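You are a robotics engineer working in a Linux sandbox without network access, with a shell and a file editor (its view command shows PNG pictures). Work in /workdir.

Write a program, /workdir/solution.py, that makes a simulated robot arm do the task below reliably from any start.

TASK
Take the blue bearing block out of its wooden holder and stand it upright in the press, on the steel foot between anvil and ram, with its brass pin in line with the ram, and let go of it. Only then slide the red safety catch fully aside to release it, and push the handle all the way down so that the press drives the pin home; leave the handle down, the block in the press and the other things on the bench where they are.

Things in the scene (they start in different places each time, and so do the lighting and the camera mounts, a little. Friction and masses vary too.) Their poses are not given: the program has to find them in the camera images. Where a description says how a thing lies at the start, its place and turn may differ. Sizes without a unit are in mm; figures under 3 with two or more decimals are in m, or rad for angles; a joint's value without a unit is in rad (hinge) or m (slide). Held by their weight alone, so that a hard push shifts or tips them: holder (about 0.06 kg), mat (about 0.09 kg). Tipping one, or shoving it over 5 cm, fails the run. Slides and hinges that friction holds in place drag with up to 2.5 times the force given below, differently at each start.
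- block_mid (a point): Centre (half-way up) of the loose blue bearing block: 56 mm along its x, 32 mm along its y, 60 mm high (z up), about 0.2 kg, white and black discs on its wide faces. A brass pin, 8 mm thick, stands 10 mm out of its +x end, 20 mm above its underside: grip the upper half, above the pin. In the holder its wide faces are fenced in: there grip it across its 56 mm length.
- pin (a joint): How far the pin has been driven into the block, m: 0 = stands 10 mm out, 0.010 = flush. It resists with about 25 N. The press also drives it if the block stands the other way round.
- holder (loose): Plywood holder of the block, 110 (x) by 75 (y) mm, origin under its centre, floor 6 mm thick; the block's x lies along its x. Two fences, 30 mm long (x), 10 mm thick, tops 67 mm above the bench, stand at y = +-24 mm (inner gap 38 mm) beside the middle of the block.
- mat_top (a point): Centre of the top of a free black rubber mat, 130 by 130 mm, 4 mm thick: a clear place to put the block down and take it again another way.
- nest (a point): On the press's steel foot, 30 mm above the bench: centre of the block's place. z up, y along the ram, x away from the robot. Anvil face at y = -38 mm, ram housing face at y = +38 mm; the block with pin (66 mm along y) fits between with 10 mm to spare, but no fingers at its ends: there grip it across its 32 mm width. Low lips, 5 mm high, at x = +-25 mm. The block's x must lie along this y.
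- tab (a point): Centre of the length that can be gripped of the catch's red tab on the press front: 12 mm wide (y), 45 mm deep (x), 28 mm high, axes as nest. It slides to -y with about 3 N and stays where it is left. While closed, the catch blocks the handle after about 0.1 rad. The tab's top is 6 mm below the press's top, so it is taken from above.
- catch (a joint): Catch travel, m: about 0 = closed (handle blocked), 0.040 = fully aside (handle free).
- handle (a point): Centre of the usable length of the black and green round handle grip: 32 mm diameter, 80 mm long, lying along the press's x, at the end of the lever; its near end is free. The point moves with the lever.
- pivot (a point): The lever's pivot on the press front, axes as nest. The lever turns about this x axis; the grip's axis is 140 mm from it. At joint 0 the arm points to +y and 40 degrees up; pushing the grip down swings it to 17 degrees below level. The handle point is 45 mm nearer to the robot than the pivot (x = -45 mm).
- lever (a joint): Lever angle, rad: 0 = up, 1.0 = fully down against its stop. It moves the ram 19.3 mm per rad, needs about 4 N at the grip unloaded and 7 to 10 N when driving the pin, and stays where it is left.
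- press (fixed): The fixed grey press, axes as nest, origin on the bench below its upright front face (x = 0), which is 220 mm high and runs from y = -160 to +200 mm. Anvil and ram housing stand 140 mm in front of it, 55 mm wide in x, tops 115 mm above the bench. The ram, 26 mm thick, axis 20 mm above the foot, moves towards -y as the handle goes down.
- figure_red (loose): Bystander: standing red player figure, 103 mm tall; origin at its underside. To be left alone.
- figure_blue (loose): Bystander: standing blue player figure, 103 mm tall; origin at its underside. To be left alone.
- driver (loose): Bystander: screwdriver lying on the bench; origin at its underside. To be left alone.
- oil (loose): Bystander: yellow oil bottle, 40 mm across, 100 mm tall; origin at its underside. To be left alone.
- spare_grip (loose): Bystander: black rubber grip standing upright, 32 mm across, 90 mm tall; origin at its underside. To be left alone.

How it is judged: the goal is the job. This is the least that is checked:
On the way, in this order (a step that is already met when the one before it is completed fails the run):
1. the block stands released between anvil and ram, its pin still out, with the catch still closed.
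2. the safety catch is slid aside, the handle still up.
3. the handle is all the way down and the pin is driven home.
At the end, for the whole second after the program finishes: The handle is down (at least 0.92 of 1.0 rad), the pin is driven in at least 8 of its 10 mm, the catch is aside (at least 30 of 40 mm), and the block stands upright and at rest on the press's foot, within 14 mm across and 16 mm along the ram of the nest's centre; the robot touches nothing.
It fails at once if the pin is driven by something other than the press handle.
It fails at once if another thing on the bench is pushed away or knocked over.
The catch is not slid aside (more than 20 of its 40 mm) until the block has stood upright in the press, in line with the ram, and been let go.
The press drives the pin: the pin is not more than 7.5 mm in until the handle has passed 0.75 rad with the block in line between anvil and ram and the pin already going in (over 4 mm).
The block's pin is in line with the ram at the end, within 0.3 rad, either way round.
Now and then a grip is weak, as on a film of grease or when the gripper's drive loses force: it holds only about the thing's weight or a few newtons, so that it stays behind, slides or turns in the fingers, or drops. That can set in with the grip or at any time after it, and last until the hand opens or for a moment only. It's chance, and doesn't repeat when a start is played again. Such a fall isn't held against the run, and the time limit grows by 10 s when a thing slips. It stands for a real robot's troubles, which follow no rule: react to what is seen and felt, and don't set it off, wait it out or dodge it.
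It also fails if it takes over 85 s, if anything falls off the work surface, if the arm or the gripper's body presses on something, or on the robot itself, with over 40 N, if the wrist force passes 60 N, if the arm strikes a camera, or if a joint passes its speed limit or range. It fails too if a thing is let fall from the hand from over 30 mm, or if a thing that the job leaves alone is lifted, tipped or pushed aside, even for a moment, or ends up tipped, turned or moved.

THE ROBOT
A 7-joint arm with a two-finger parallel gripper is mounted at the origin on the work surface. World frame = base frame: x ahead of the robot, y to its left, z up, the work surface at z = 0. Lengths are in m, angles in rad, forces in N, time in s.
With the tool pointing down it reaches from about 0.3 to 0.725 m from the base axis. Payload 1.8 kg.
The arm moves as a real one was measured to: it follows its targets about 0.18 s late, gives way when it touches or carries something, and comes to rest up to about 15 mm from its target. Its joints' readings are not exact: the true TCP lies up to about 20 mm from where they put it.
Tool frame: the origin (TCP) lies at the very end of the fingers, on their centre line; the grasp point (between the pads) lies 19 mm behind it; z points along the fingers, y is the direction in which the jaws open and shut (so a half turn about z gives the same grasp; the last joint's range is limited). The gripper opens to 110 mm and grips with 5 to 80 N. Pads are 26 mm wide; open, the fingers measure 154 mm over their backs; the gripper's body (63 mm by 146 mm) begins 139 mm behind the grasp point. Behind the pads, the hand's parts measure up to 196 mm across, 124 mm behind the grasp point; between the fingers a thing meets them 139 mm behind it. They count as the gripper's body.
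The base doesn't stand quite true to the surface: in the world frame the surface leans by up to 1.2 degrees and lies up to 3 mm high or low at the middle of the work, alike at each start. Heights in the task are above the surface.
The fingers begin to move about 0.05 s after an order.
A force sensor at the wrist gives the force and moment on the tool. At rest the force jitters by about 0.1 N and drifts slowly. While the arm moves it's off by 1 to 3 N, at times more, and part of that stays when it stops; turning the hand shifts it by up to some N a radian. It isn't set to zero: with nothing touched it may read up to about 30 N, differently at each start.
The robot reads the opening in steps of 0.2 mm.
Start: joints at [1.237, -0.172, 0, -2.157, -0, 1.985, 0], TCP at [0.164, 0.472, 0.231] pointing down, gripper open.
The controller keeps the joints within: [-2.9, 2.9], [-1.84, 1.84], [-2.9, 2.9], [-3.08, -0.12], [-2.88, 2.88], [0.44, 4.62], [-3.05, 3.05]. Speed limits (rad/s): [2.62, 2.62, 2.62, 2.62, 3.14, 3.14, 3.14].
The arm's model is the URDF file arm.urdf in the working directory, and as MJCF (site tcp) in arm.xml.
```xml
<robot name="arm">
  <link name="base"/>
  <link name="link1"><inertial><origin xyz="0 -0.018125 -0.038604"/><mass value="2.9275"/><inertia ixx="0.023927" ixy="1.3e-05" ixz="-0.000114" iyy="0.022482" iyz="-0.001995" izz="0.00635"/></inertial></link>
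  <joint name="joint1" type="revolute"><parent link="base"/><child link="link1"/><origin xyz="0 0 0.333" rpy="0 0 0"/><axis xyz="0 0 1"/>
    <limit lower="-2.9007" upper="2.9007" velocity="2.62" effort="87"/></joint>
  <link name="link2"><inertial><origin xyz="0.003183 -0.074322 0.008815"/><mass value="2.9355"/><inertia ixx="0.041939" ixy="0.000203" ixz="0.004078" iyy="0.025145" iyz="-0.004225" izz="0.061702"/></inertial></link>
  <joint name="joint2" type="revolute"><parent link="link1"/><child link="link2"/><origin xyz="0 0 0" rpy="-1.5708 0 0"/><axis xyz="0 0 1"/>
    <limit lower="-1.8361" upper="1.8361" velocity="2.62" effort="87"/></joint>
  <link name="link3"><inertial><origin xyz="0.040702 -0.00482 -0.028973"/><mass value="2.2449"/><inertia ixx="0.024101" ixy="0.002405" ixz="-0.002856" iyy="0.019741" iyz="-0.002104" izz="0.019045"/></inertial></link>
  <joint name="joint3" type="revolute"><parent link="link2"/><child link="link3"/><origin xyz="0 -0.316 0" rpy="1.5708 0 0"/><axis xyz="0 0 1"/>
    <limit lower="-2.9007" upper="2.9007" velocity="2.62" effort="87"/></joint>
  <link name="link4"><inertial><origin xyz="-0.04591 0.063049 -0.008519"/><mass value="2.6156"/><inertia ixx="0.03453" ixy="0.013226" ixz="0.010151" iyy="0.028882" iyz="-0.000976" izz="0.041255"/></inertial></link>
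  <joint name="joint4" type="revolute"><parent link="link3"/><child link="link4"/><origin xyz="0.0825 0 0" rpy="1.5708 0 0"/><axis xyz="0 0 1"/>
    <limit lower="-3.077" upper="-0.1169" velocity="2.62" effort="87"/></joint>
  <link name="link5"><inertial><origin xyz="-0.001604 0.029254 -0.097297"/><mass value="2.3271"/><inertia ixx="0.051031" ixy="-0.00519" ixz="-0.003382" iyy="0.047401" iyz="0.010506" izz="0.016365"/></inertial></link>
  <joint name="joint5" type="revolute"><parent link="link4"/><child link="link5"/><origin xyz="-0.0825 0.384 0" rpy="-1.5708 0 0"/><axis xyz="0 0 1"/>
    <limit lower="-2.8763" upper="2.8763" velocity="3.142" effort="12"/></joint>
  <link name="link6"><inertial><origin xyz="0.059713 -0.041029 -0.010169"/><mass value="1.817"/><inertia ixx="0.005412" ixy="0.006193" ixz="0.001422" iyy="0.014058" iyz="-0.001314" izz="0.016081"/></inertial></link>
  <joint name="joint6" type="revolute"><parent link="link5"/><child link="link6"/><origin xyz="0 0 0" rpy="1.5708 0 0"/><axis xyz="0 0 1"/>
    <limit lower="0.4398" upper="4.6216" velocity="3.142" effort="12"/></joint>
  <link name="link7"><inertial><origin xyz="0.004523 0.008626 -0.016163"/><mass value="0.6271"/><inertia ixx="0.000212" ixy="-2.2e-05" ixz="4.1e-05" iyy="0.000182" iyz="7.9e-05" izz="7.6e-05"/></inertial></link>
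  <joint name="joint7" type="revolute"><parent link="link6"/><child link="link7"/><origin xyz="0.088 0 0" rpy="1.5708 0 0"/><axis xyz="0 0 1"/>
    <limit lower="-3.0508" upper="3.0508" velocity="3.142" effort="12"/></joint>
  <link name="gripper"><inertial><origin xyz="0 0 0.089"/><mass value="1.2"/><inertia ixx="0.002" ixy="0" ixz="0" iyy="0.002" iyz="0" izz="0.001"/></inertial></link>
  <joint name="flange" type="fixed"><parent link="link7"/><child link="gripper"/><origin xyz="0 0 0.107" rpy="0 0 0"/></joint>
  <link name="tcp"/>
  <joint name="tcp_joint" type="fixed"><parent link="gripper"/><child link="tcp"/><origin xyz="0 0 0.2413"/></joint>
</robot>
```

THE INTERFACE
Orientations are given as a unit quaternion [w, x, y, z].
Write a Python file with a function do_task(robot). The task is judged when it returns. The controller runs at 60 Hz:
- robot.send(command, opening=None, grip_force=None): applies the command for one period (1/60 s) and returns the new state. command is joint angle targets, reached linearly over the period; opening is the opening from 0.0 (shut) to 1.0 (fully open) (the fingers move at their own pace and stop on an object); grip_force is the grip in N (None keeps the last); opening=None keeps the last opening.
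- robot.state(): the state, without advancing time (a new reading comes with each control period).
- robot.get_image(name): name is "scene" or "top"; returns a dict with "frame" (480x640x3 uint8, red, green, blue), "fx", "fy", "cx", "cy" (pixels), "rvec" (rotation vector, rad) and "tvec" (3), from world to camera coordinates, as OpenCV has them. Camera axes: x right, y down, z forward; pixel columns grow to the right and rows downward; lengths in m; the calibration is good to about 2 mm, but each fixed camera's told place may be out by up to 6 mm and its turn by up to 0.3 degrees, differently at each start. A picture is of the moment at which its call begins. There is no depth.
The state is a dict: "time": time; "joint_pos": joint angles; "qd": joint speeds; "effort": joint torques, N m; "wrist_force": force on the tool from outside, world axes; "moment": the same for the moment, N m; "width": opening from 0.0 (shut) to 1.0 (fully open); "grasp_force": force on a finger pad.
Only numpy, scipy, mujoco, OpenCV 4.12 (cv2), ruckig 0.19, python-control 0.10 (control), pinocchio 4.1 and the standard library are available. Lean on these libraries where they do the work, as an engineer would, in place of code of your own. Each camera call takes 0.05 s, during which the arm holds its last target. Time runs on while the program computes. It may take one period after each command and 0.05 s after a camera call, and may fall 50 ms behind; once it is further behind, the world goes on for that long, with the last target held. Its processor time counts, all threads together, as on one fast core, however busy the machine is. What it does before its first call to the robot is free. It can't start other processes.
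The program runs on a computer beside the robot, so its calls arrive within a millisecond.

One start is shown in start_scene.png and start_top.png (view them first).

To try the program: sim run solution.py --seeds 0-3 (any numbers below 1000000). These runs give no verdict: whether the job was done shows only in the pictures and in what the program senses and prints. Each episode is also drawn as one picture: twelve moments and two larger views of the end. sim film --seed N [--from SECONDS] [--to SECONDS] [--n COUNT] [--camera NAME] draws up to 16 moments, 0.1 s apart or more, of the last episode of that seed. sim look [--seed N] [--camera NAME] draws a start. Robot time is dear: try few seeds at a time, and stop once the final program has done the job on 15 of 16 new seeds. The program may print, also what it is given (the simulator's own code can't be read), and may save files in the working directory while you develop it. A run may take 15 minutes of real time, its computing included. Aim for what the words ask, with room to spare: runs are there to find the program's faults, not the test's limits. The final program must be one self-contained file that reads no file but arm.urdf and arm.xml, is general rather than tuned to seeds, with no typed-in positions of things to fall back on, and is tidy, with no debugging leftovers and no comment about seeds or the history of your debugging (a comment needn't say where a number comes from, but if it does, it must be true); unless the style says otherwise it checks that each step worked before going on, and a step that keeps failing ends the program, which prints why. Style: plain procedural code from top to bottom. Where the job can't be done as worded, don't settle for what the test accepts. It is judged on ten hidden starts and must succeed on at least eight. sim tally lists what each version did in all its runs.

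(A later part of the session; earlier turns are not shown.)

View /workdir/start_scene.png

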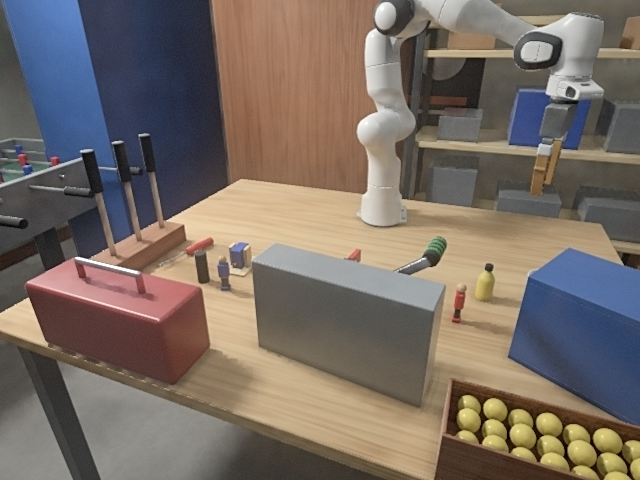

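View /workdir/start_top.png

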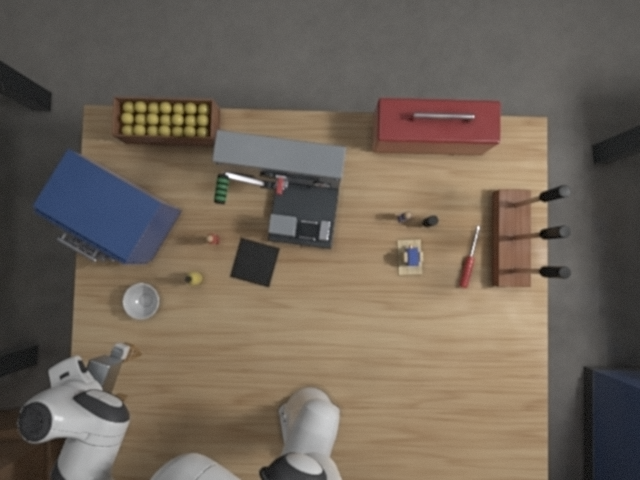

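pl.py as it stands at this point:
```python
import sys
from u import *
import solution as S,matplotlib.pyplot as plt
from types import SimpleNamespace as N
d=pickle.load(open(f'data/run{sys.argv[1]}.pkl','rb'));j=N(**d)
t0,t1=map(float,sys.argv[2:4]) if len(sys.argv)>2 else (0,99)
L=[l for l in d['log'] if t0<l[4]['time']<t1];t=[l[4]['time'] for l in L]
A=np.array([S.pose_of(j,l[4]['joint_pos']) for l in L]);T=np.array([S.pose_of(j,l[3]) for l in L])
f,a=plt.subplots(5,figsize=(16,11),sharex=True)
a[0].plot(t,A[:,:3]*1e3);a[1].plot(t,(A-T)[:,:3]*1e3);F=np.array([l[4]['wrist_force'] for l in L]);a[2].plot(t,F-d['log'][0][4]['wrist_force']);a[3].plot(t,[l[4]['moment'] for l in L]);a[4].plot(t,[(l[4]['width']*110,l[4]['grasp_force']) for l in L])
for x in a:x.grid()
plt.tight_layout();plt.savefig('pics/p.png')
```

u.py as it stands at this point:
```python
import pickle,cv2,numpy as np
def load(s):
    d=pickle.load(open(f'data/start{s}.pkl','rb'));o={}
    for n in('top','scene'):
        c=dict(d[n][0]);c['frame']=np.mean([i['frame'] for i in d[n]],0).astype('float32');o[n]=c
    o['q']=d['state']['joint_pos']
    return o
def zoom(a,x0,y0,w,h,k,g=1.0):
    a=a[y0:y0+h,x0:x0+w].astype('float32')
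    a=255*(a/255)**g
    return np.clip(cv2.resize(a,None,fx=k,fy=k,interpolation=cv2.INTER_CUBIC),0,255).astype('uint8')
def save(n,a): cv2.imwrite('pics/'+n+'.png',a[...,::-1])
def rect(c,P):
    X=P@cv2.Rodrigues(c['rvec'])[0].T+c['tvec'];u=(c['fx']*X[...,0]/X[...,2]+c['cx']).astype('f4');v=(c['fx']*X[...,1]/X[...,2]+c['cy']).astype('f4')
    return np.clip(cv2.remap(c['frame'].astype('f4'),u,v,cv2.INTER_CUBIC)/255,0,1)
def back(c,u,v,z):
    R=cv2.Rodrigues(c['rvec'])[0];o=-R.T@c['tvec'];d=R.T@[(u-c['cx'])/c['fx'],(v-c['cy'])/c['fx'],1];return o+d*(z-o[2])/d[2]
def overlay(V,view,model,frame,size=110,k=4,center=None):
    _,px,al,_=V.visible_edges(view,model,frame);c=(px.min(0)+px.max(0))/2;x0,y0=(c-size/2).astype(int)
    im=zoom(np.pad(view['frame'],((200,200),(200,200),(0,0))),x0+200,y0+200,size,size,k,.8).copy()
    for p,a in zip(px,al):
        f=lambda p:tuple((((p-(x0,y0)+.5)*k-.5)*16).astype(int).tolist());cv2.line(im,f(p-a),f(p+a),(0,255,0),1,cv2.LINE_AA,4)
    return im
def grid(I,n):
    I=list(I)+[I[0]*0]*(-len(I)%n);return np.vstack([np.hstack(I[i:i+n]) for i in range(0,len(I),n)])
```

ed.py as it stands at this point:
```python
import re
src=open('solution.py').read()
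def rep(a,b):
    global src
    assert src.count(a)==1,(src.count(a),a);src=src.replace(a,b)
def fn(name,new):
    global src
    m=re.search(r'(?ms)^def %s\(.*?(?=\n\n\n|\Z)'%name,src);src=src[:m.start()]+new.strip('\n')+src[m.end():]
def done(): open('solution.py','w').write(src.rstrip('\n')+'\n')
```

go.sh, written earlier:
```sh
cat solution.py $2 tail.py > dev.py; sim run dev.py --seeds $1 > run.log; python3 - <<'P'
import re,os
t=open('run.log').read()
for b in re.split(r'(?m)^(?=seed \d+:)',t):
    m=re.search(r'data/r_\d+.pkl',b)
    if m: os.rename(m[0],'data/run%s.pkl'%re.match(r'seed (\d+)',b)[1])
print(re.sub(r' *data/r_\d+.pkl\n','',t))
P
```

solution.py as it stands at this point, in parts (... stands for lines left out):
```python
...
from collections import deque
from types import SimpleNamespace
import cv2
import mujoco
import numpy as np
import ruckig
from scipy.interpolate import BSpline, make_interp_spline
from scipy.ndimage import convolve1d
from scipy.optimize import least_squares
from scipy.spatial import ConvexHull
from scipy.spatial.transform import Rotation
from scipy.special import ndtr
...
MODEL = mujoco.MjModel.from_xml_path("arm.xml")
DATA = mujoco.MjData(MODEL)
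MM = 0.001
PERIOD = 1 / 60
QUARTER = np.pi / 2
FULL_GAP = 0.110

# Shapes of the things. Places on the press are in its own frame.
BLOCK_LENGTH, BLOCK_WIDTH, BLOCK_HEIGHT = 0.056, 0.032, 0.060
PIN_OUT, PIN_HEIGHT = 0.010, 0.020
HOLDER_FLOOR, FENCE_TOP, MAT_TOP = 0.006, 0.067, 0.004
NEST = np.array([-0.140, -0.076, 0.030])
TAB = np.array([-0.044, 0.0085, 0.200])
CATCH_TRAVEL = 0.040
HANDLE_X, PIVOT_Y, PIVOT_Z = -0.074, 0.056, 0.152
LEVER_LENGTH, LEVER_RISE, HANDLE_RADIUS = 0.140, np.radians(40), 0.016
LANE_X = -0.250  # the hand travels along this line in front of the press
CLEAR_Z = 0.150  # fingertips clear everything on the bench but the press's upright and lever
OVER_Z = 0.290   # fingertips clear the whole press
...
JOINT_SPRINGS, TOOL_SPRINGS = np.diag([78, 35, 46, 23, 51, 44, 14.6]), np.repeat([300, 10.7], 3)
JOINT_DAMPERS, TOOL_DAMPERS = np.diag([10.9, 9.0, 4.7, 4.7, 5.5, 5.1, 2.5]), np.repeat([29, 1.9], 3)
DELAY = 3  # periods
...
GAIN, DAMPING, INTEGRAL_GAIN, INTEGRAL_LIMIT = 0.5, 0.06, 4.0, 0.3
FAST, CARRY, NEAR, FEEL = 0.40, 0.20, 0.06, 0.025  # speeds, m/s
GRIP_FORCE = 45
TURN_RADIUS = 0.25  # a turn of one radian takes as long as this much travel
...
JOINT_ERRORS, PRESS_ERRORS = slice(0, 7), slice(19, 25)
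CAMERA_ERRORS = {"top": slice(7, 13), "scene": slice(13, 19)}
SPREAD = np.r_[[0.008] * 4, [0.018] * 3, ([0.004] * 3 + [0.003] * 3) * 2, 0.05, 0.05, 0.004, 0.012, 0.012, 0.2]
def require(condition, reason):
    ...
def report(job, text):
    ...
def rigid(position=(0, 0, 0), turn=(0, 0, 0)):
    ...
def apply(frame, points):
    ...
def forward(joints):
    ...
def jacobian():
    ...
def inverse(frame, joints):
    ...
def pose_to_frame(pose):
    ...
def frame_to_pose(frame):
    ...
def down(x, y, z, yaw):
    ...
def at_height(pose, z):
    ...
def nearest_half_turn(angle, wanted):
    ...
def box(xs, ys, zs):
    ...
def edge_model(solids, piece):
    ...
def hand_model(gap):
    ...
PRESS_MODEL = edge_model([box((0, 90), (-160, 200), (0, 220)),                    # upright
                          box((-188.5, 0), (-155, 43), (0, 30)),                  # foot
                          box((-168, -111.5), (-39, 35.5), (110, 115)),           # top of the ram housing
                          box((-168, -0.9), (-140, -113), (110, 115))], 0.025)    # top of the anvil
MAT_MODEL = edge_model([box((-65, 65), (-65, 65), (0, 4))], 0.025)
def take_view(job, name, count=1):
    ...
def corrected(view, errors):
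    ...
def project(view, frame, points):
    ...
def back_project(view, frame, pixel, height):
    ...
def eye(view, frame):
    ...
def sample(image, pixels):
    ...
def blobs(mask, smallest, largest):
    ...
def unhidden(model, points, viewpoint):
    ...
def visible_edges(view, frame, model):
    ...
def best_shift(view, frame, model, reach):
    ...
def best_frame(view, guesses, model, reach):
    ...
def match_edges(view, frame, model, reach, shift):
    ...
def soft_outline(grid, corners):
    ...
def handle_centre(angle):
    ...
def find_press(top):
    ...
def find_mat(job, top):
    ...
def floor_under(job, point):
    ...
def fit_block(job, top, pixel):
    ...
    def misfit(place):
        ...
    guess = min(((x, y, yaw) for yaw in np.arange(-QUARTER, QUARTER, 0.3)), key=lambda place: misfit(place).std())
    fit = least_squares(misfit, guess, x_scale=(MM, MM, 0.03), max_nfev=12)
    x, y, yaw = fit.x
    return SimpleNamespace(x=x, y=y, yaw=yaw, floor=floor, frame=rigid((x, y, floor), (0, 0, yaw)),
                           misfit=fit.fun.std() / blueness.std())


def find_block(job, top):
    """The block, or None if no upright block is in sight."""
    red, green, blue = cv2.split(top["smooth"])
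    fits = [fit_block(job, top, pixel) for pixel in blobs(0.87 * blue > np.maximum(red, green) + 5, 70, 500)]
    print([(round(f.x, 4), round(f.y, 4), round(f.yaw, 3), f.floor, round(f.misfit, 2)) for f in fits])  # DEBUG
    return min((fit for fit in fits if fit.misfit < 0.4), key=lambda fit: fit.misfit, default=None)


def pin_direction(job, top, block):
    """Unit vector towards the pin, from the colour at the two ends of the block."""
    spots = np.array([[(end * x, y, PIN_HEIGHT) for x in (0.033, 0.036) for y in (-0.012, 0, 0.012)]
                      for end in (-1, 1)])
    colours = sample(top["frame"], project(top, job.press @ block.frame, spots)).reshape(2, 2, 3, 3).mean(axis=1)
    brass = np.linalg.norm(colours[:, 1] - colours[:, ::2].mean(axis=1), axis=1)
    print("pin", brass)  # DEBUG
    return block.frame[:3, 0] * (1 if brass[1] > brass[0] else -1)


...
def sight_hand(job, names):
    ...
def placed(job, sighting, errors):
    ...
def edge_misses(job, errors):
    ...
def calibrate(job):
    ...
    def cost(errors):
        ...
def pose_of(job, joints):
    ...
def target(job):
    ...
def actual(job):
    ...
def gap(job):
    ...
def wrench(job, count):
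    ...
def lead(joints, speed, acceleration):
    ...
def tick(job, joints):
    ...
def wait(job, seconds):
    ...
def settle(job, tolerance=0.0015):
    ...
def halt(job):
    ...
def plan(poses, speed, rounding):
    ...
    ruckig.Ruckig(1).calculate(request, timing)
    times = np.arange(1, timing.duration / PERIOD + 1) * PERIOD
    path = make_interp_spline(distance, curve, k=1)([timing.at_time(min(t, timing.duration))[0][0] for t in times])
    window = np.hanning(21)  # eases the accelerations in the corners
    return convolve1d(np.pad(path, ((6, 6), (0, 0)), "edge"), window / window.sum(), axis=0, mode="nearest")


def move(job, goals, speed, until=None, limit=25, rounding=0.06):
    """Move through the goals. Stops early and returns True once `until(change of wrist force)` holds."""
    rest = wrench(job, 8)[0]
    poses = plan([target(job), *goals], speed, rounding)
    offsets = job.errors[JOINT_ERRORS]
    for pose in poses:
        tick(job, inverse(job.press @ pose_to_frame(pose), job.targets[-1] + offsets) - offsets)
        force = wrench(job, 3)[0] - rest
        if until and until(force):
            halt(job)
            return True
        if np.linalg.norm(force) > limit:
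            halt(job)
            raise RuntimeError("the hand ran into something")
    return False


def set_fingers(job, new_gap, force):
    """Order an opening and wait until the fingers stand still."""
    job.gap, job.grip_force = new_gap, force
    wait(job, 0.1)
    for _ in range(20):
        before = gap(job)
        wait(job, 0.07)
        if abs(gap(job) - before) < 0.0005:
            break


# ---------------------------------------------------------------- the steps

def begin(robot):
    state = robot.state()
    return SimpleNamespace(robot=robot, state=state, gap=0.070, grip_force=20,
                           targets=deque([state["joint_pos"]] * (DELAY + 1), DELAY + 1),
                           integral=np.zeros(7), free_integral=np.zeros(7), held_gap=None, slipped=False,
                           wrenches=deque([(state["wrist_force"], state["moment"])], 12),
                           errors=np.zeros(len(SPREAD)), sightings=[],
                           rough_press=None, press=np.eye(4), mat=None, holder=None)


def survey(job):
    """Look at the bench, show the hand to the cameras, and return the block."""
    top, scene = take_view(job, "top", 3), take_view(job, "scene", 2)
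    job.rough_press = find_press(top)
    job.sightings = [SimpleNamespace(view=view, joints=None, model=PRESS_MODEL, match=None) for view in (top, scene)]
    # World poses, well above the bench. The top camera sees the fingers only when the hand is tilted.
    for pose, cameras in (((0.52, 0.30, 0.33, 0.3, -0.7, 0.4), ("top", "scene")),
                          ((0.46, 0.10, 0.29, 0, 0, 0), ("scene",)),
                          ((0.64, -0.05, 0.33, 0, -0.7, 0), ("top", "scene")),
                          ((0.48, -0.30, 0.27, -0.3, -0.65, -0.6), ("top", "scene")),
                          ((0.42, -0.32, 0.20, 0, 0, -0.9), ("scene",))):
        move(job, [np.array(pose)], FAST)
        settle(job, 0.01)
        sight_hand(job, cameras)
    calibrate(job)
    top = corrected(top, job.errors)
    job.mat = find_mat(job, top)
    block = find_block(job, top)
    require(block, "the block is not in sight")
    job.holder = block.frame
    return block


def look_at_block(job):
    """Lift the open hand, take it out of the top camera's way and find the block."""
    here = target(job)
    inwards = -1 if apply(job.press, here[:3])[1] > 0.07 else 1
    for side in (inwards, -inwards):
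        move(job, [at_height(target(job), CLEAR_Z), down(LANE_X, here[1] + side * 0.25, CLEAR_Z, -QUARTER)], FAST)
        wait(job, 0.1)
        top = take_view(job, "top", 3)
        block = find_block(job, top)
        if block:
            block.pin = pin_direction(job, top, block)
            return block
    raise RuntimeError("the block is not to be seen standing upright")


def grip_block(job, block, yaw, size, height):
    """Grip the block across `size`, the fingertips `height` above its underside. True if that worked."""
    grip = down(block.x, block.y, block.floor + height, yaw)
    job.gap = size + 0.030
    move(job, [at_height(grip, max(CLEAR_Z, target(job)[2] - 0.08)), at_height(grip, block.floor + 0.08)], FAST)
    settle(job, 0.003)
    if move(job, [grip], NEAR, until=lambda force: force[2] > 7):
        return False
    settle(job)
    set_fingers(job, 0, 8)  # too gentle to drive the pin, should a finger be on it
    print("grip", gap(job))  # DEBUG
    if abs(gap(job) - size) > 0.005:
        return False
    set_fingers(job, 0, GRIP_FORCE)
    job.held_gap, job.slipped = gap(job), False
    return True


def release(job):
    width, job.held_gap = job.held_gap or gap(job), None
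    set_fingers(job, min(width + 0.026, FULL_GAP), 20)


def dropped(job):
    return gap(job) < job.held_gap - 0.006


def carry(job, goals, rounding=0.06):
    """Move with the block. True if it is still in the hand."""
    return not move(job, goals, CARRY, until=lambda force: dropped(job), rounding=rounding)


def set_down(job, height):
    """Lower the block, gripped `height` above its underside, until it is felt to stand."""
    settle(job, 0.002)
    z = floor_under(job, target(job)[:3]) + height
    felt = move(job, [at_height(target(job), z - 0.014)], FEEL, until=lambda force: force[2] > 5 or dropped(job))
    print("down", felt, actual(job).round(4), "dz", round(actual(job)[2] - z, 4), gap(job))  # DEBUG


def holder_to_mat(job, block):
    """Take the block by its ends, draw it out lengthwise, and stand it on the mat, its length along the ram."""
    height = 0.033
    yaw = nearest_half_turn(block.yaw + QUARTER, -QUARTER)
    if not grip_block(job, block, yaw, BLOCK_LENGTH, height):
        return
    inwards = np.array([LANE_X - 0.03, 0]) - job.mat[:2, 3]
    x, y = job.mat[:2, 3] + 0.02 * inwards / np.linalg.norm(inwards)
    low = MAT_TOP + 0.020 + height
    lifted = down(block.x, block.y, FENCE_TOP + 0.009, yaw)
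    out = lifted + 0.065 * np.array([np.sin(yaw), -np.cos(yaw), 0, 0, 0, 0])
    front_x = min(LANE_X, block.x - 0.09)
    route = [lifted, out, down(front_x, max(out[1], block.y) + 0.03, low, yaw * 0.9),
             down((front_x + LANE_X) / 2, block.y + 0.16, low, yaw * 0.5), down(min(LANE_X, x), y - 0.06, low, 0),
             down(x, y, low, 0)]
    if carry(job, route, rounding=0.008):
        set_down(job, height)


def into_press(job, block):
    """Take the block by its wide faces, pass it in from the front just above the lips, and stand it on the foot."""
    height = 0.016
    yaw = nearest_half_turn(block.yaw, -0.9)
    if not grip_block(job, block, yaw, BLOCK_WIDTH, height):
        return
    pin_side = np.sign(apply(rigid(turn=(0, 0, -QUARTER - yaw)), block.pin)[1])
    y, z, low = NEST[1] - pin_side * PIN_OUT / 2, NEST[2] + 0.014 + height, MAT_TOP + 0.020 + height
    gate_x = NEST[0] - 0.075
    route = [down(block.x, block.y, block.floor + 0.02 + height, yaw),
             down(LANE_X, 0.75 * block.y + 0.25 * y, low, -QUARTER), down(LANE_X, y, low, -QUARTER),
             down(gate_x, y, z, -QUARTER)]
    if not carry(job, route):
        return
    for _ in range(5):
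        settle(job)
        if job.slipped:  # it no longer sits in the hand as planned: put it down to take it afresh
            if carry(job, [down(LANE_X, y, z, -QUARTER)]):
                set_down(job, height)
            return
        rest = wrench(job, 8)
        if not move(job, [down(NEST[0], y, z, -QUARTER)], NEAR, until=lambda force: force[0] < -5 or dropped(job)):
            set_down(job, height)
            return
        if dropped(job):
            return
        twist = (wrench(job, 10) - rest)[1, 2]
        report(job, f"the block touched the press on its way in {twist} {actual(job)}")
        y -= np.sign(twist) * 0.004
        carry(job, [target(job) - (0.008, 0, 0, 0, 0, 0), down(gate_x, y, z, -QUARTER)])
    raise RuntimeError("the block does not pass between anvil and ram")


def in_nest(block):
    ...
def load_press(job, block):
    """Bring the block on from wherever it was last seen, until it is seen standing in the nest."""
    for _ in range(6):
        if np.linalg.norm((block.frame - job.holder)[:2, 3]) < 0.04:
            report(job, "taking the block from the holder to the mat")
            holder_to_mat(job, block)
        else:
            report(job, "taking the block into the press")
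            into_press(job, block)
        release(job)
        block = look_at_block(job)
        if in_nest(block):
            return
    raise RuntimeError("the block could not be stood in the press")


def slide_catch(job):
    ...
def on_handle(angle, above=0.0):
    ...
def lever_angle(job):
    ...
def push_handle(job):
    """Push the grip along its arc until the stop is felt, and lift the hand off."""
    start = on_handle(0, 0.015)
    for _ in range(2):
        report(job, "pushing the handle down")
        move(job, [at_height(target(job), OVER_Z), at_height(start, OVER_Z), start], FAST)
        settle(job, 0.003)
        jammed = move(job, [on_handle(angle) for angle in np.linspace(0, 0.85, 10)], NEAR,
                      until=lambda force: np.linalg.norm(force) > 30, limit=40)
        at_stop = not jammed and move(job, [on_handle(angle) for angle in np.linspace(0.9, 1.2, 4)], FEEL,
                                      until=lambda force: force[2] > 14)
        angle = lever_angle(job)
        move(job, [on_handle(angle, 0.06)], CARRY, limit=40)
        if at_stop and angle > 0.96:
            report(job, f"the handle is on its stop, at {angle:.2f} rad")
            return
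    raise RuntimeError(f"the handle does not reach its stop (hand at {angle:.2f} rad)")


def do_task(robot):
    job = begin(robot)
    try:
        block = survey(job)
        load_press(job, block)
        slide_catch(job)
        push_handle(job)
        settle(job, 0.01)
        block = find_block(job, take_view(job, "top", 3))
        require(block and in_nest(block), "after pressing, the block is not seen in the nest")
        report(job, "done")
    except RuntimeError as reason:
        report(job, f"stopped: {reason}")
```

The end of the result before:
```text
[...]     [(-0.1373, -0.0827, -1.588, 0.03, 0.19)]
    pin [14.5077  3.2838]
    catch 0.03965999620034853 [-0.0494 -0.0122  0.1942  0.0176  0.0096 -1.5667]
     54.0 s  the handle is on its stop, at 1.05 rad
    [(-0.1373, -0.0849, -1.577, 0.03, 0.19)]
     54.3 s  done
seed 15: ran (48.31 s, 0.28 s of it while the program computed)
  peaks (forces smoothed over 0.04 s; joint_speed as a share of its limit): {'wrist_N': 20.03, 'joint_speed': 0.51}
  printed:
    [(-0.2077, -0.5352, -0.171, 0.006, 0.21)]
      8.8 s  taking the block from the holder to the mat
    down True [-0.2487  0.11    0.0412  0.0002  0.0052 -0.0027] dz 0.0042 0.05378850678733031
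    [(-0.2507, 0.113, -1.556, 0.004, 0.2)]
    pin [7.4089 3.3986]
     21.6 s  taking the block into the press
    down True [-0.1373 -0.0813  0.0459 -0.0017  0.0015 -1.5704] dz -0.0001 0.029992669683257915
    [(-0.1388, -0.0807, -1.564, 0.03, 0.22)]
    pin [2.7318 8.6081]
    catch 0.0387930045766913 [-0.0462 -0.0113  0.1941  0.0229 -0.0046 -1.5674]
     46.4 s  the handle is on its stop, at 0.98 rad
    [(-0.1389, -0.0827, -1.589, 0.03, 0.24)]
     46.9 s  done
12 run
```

```bash
cd /workdir; python3 pl.py 6 46 75; cat > crops.py <<'E'
from u import *
import solution as S,sys,io,contextlib
from types import SimpleNamespace as N
def looks(seeds):
  for s in seeds:
    d=pickle.load(open(f'data/run{s}.pkl','rb'));j=N(**d);G={}
    for n,st,i in d['imgs']:
        if n=='top':G.setdefault(st['time'],[]).append(i)
    for t,g in G.items():
        if len(g)<3:continue
        im=np.mean([i['frame'] for i in g],0,dtype='f4');v=S.corrected(dict(g[0],name='top',frame=im,smooth=cv2.GaussianBlur(im,(0,0),.8)),j.errors)
        yield s,t,j,v
if __name__=='__main__':
  Z=[]
  for s,t,j,v in looks(sys.argv[1:]):
    with contextlib.redirect_stdout(io.StringIO()):b=S.find_block(j,v)
    if not b:continue
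    c=S.project(v,j.press@b.frame,(0,0,.03)).astype(int);z=zoom(v['frame'],c[0]-20,c[1]-20,40,40,5,.7).copy();cv2.putText(z,f'{s} {t:.0f}',(2,14),0,.5,(255,255,0));Z.append(z)
  save('z',grid(Z,9))
E
python3 crops.py 4 5 6 7 8 9 10 11 12 13 14 15
```

View /workdir/pics/p.png

View /workdir/pics/z.png

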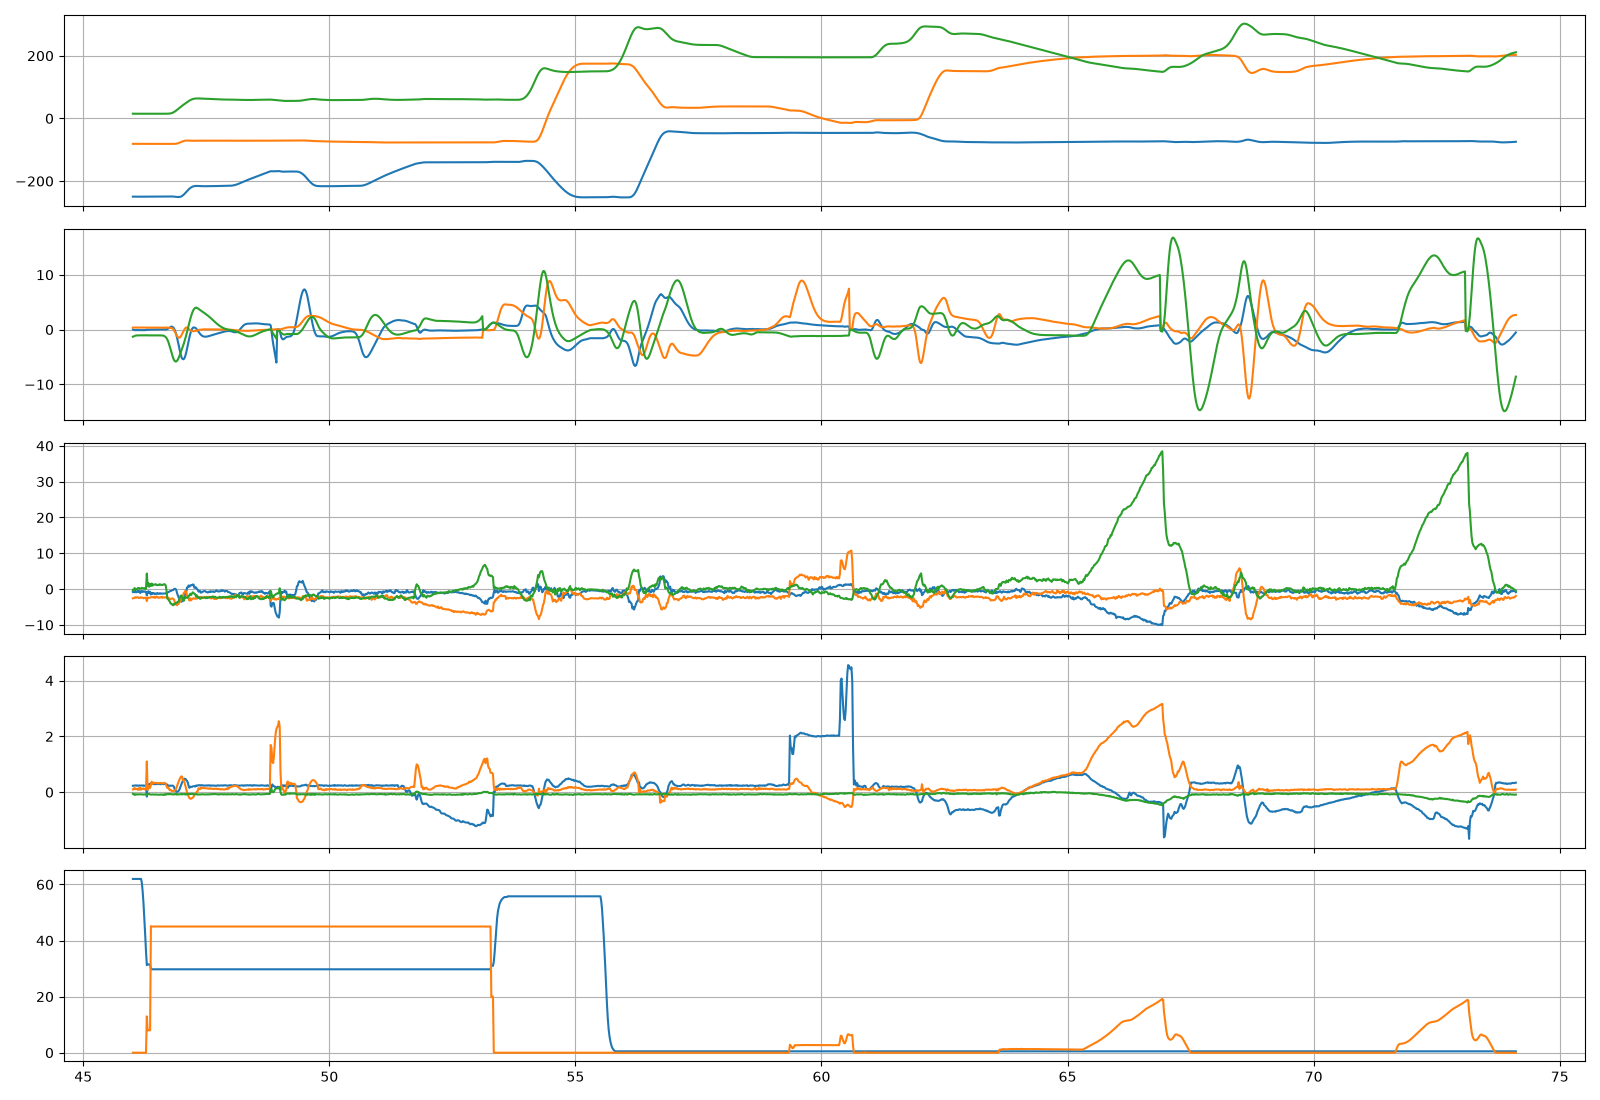

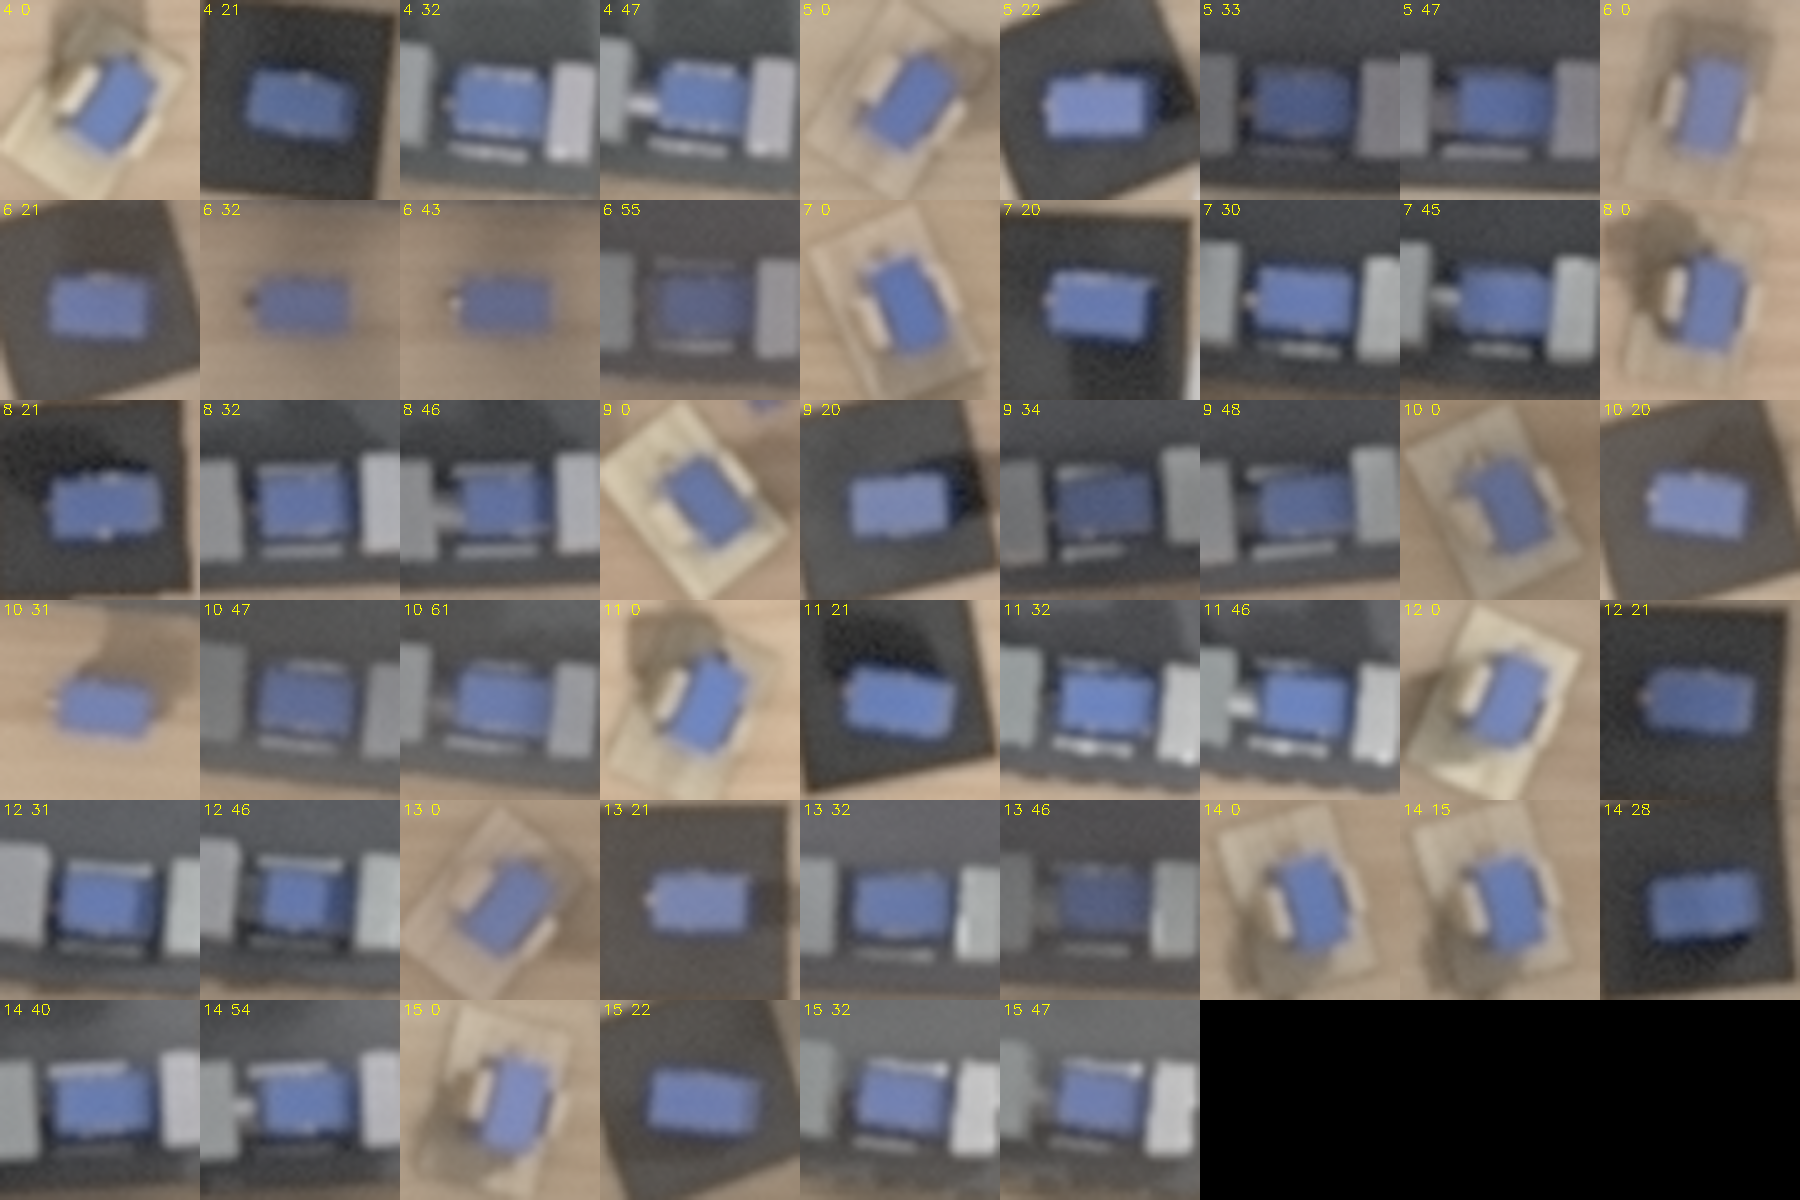

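```bash
cd /workdir; python3 - <<'E'
import ed
from ed import *
fn('pin_direction','@@');rep('@@\n\n\n','')
rep('            block.pin = pin_direction(job, top, block)\n','')
rep('''        top = take_view(job, "top", 3)
        block = find_block(job, top)
''','''        block = find_block(job, take_view(job, "top", 3))
''')
rep('PIN_OUT, PIN_HEIGHT = 0.010, 0.020','PIN_OUT = 0.010')
rep('''    job.holder = block.frame
''','''    job.holder = block.frame
    # The pin is too small to be seen for sure. The far end is a first guess, which seat_block corrects by touch.
    job.pin_yaw = nearest_half_turn(block.yaw, 0)
''')
fn('find_block','''
def find_block(job, top):
    """The block, or None if no upright block is in sight."""
    red, green, blue = cv2.split(top["smooth"])
    for share in (0.87, 0.95, 0.75):  # the usual blue, then a paler and a deeper one
        fits = [fit_block(job, top, pixel) for pixel in blobs(share * blue > np.maximum(red, green) + 5, 70, 500)]
        print([(round(f.x, 4), round(f.y, 4), round(f.yaw, 3), f.floor, round(f.misfit, 2)) for f in fits])  # DEBUG
        best = min(fits, key=lambda fit: fit.misfit, default=None)
        if best and best.misfit < 0.42:
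            return best
    return None
''')
fn('move','''
def move(job, goals, speed, until=None, limit=25, rounding=0.06):
    """Move through the goals. Stops early and returns True once `until(force, moment)` holds.

    Force and moment are the changes at the wrist since the move began; the last ones are left in job.felt.
    """
    rest = wrench(job, 8)
    offsets = job.errors[JOINT_ERRORS]
    for pose in plan([target(job), *goals], speed, rounding):
        tick(job, inverse(job.press @ pose_to_frame(pose), job.targets[-1] + offsets) - offsets)
        job.felt = wrench(job, 3) - rest
        if until and until(*job.felt):
            halt(job)
            return True
        if np.linalg.norm(job.felt[0]) > limit:
            halt(job)
            raise RuntimeError("the hand ran into something")
    return False
''')
fn('begin','''
def begin(robot):
    """The record of everything that the steps share."""
    state = robot.state()
    return SimpleNamespace(
        robot=robot, state=state, targets=deque([state["joint_pos"]] * (DELAY + 1), DELAY + 1),
        integral=np.zeros(7), free_integral=np.zeros(7),
        wrenches=deque([(state["wrist_force"], state["moment"])], 8), felt=np.zeros((2, 3)),
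        gap=0.070, grip_force=20, held_gap=None, held_yaw=None, slipped=False,
        errors=np.zeros(len(SPREAD)), sightings=[],
        rough_press=None, press=np.eye(4), mat=None, holder=None, pin_yaw=None)
''')
rep('job.held_gap, job.slipped = gap(job), False','''job.held_gap, job.held_yaw, job.slipped = gap(job), yaw, False
    job.pin_yaw = nearest_half_turn(block.yaw, job.pin_yaw)''')
fn('release','''
def release(job):
    width = job.held_gap or gap(job)
    if job.held_gap:
        job.pin_yaw += actual(job)[5] - job.held_yaw
    job.held_gap = None
    set_fingers(job, min(width + 0.026, FULL_GAP), 20)
''')
fn('carry','''
def carry(job, goals, rounding=0.06):
    """Move with the block. Gives up (False) if it drops, or if it has slipped and there is room to put it down."""
    def give_up(force, moment):
        if not job.slipped:
            return False
        here = actual(job)
        from_holder = here[:2] - job.holder[:2, 3]
        in_holder = np.linalg.norm(from_holder) < 0.003
        past_holder = np.linalg.norm(from_holder) > 0.08 and from_holder[1] > 0.03
        return dropped(job) or in_holder or (past_holder and here[0] < LANE_X + 0.01)

    return not move(job, goals, CARRY, until=give_up, rounding=rounding)
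''')
fn('set_down','''
def set_down(job, height):
    """Lower the block, gripped `height` above its underside, until it is felt to stand.

    Returns how far above the expected height that was.
    """
    settle(job, 0.002)
    z = floor_under(job, target(job)[:3]) + height
    felt = move(job, [at_height(target(job), z - 0.012)], FEEL, until=lambda force, _: force[2] > 5 or dropped(job))
    print("down", felt, actual(job).round(4), "dz", round(actual(job)[2] - z, 4), gap(job))  # DEBUG
    return actual(job)[2] - z
''')
rep('''    if carry(job, route, rounding=0.008):
''','''    carry(job, route, rounding=0.008)
    if not dropped(job):
''')
fn('into_press','''
def touched_side(force, moment):
    """The end of the block (+1 or -1, along y) that met the press on the way in, or 0 if neither did."""
    if force[0] > -3:
        return -np.sign(moment[0])
    return np.sign(moment[2]) if abs(moment[2]) > 0.06 else 0


def seat_block(job, gate, height):
    """Pass the block from the gate into the nest and stand it there, moving aside from whatever it touches.

    If that fails (False), the hand is left at the gate, unless the block has dropped.
    """
    def hindered(force, moment):
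        return force[0] < -5 or abs(moment[0]) > 0.5 or dropped(job)

    for _ in range(4):
        settle(job)
        if job.slipped:
            break
        inside = np.r_[NEST[0], gate[1:]]
        if move(job, [inside], NEAR, until=hindered):
            side = touched_side(*job.felt)
        elif set_down(job, height) < 0.007 or job.slipped:
            return True
        else:
            side = 1  # it hangs on the tip of the ram
        if dropped(job):
            break
        report(job, "the block touched the press on its way in")
        print(side, job.felt.ravel(), actual(job))  # DEBUG
        back, gate = gate, gate - (0, side * 0.006, 0, 0, 0, 0)
        carry(job, [at_height(target(job), gate[2]), back, gate], rounding=0.005)
        if side == 0:
            break
    return False


def into_press(job, block):
    """Take the block by its wide faces and bring it into the nest from the front, just above the lips."""
    height = 0.016
    yaw = nearest_half_turn(block.yaw, -0.9)
    if not grip_block(job, block, yaw, BLOCK_WIDTH, height):
        return
    pin_side = np.sign(np.sin(job.pin_yaw - QUARTER - yaw))
    gate = down(NEST[0] - 0.075, NEST[1] - pin_side * PIN_OUT / 2, NEST[2] + 0.013 + height, -QUARTER)
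    low = max(block.floor + 0.013, MAT_TOP + 0.020) + height
    route = [down(block.x, block.y, low, yaw), down(min(LANE_X, block.x), (block.y + gate[1]) / 2, low, -QUARTER),
             down(LANE_X, gate[1], low, -QUARTER), gate]
    if carry(job, route, rounding=0.02):
        if seat_block(job, gate, height) or dropped(job):
            return
        move(job, [np.r_[LANE_X, gate[1:]]], CARRY)
    if not dropped(job):
        report(job, "putting the block down to take it afresh")
        set_down(job, height)
''')
ed.src=ed.src.replace('lambda force:','lambda force, _:')
rep('angle > 0.96','angle > 0.94')
rep('0.02 * inwards','0.026 * inwards')
done()
E
cat > flip.py <<'E'

_s=survey
def survey(job):
    b=_s(job);job.pin_yaw+=np.pi;return b
E
F="grep -v -e cal.\[ -e grip.0.0[35] -e drawn -e pushing.the -e sliding.the -e printed"
bash go.sh 6-7 flip.py | $F
cat > drop.py <<'E'

_t=tick
_n={}
def tick(job,j):
    if job.held_gap:
        k=job.held_gap>.045
        if k not in _n:
            _n[k]=int(np.random.default_rng().uniform(.5,3.5 if k else 4.5)*60)
        _n[k]-=1
        if _n[k]==0: print('INDUCED DROP',actual(job));job.gap=job.held_gap+.007
    _t(job,j)
    if job.held_gap and _n[job.held_gap>.045]==-10: job.gap=0
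E
bash go.sh 16-19 drop.py | $F
```

```text
seed 6: ran (64.89 s, 0.34 s of it while the program computed)
  peaks (forces smoothed over 0.04 s; joint_speed as a share of its limit): {'wrist_N': 21.41, 'joint_speed': 0.57}
    [(-0.1076, -0.3042, -0.164, 0.006, 0.22)]
      8.8 s  taking the block from the holder to the mat
    down True [-0.2676  0.177   0.0389 -0.0024  0.0025  0.002 ] dz 0.0019 0.05378850678733031
    [(-0.2707, 0.1804, -1.618, 0.004, 0.24)]
     21.3 s  taking the block into the press
     25.3 s  the block slips in the fingers
     25.4 s  putting the block down to take it afresh
    down False [-0.2701  0.1811  0.0083  0.0025 -0.0032 -1.6144] dz -0.0117 0.03147990950226244
    [(-0.2732, 0.1806, -1.652, 0.004, 0.23)]
     28.3 s  taking the block into the press
     32.4 s  the block slips in the fingers
     32.6 s  putting the block down to take it afresh
    down False [-0.2726  0.1809  0.0083  0.0022 -0.0027 -1.6486] dz -0.0117 0.03147990950226244
    [(-0.2759, 0.1809, 1.473, 0.004, 0.26)]
     35.5 s  taking the block into the press
     43.0 s  the block touched the press on its way in
    1.0 [-5.206  -0.2012  0.9451 -0.0687  1.7838  0.1789] [-0.1689 -0.0702  0.0552  0.0037  0.0309 -1.5684]
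    down True [-0.1367 -0.0765  0.0436  0.0023  0.0002 -1.5711] dz -0.0024 0.029744796380090494
    [(-0.1372, -0.0797, -1.525, 0.03, 0.25)]
    catch 0.0389304787887188 [-0.0465 -0.0114  0.1946  0.0142 -0.0013 -1.5672]
     63.1 s  the handle is on its stop, at 1.01 rad
    [(-0.1375, -0.086, -1.592, 0.03, 0.21)]
     63.4 s  done
seed 7: ran (51.51 s, 0.34 s of it while the program computed)
  peaks (forces smoothed over 0.04 s; joint_speed as a share of its limit): {'wrist_N': 19.8, 'joint_speed': 0.51}
    [(-0.2339, -0.3495, 0.488, 0.006, 0.19)]
      8.8 s  taking the block from the holder to the mat
    down True [-0.3039  0.0803  0.0378 -0.0003  0.0035 -0.0005] dz 0.0008 0.053540633484162894
    [(-0.3039, 0.0804, -1.605, 0.004, 0.26)]
     19.8 s  taking the block into the press
     26.4 s  the block touched the press on its way in
    1.0 [-5.158   0.3292  0.6531  0.0707  1.6793  0.1764] [-0.1694 -0.0716  0.0559 -0.003   0.03   -1.571 ]
     29.1 s  the block touched the press on its way in
    1.0 [-3.2801 -1.3921 -0.2319 -0.5759  0.9788  0.089 ] [-0.1565 -0.0789  0.0588 -0.0006  0.0005 -1.5719]
    down True [-0.1376 -0.0831  0.0478 -0.0006  0.0019 -1.5704] dz 0.0018 0.029992669683257915
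    [(-0.1371, -0.0819, -1.552, 0.03, 0.16)]
    catch 0.03839900347512748 [-0.0466 -0.0109  0.1943  0.0178 -0.0027 -1.5666]
     49.8 s  the handle is on its stop, at 1.00 rad
    [(-0.1377, -0.0859, -1.569, 0.03, 0.18)]
     50.0 s  done
2 run

seed 16: ran (31.19 s, 0.38 s of it while the program computed)
  peaks (forces smoothed over 0.04 s; joint_speed as a share of its limit): {'wrist_N': 6.82, 'joint_speed': 0.63}
    [(-0.2442, -0.3821, 0.481, 0.006, 0.21)]
      8.8 s  taking the block from the holder to the mat
    INDUCED DROP [-0.3026 -0.2547  0.056  -0.0034  0.0019 -0.6504]
     13.7 s  the block slips in the fingers
    down True [-0.2929 -0.2305  0.0566 -0.0055 -0.0036 -0.5624] dz 0.0236 0.0004957466063348416
    [(-0.3277, -0.2811, 1.041, 0.0, 0.19)]
     17.5 s  taking the block into the press
    INDUCED DROP [-0.2184 -0.0772  0.0536  0.0043 -0.0085 -1.5735]
     24.3 s  the block slips in the fingers
    [(-0.2078, -0.0724, 1.437, 0.0, 0.5)]
    [(-0.2078, -0.0724, 1.437, 0.0, 0.5)]
    [(-0.2078, -0.0722, 1.436, 0.0, 0.49)]
    [(-0.2079, -0.0728, 1.429, 0.0, 0.52)]
    [(-0.2079, -0.0728, 1.429, 0.0, 0.52)]
    [(-0.2079, -0.0726, 1.429, 0.0, 0.51)]
     29.7 s  stopped: the block is not to be seen standing upright
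seed 17: ran (31.77 s, 0.36 s of it while the program computed)
  peaks (forces smoothed over 0.04 s; joint_speed as a share of its limit): {'wrist_N': 20.11, 'joint_speed': 0.6}
    [(-0.3111, -0.3587, 0.011, 0.006, 0.17)]
      8.8 s  taking the block from the holder to the mat
    INDUCED DROP [-0.3813 -0.3543  0.0746  0.0064  0.0085 -1.5299]
     12.9 s  the block slips in the fingers
    down True [-0.4015 -0.3214  0.0564 -0.0099 -0.0029 -1.3291] dz 0.0234 0.052549140271493204
    [(-0.3967, -0.3305, 0.239, 0.0, 0.2)]
     16.9 s  taking the block into the press
    INDUCED DROP [-0.2377 -0.0672  0.0426  0.0067 -0.0045 -1.5746]
     25.6 s  the block slips in the fingers
    [(-0.2027, -0.0748, -1.576, 0.0, 0.6)]
    [(-0.2027, -0.0748, -1.576, 0.0, 0.6)]
    []
    [(-0.2026, -0.0758, -1.577, 0.0, 0.55)]
    [(-0.2026, -0.0758, -1.577, 0.0, 0.55)]
    [(-0.2026, -0.0758, -1.577, 0.0, 0.55)]
     30.3 s  stopped: the block is not to be seen standing upright
seed 18: ran (19.54 s, 0.38 s of it while the program computed)
  peaks (forces smoothed over 0.04 s; joint_speed as a share of its limit): {'wrist_N': 5.99, 'joint_speed': 0.54}
    [(-0.1352, -0.3373, 0.202, 0.006, 0.18)]
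      8.8 s  taking the block from the holder to the mat
    INDUCED DROP [-0.2099 -0.3441  0.0741  0.004   0.0078 -1.3398]
     13.3 s  the block slips in the fingers
    [(-0.282, -0.3035, -1.21, 0.0, 0.61)]
    [(-0.282, -0.3035, -1.209, 0.0, 0.61)]
    [(-0.282, -0.3035, -1.215, 0.0, 0.61)]
    [(-0.2819, -0.3035, -1.228, 0.0, 0.61)]
    [(-0.2819, -0.3035, -1.227, 0.0, 0.61)]
    [(-0.2819, -0.3035, -1.231, 0.0, 0.61)]
     18.0 s  stopped: the block is not to be seen standing upright
seed 19: ran (51.89 s, 0.36 s of it while the program computed)
  peaks (forces smoothed over 0.04 s; joint_speed as a share of its limit): {'wrist_N': 20.07, 'joint_speed': 0.63}
    [(-0.2199, -0.4387, -0.013, 0.006, 0.2)]
      8.8 s  taking the block from the holder to the mat
    INDUCED DROP [-0.2879 -0.3136  0.0563 -0.0021 -0.0005 -0.9612]
     14.1 s  the block slips in the fingers
    down True [-0.2813 -0.2936  0.0563 -0.0026 -0.0066 -0.8541] dz 0.0233 0.0009914932126696833
    [(-0.2873, -0.2869, 0.881, 0.0, 0.2)]
     16.8 s  taking the block into the press
    INDUCED DROP [-0.2605 -0.099   0.0426  0.0018 -0.0002 -1.5664]
     22.7 s  the block slips in the fingers
     22.9 s  putting the block down to take it afresh
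    down True [-0.2382 -0.0697  0.0436  0.007  -0.008  -1.5728] dz 0.0276 0.029496923076923073
    [(-0.2387, -0.067, -1.561, 0.0, 0.19)]
     25.8 s  taking the block into the press
    down True [-0.1377 -0.0805  0.0475  0.0001  0.0022 -1.571 ] dz 0.0015 0.029992669683257915
    [(-0.1386, -0.0787, -1.571, 0.03, 0.28)]
    catch 0.03903558481679606 [-0.047  -0.0115  0.1961  0.0162 -0.0047 -1.5674]
     50.2 s  the handle is on its stop, at 1.00 rad
    [(-0.1387, -0.0842, -1.558, 0.03, 0.31)]
     50.4 s  done
4 run
```

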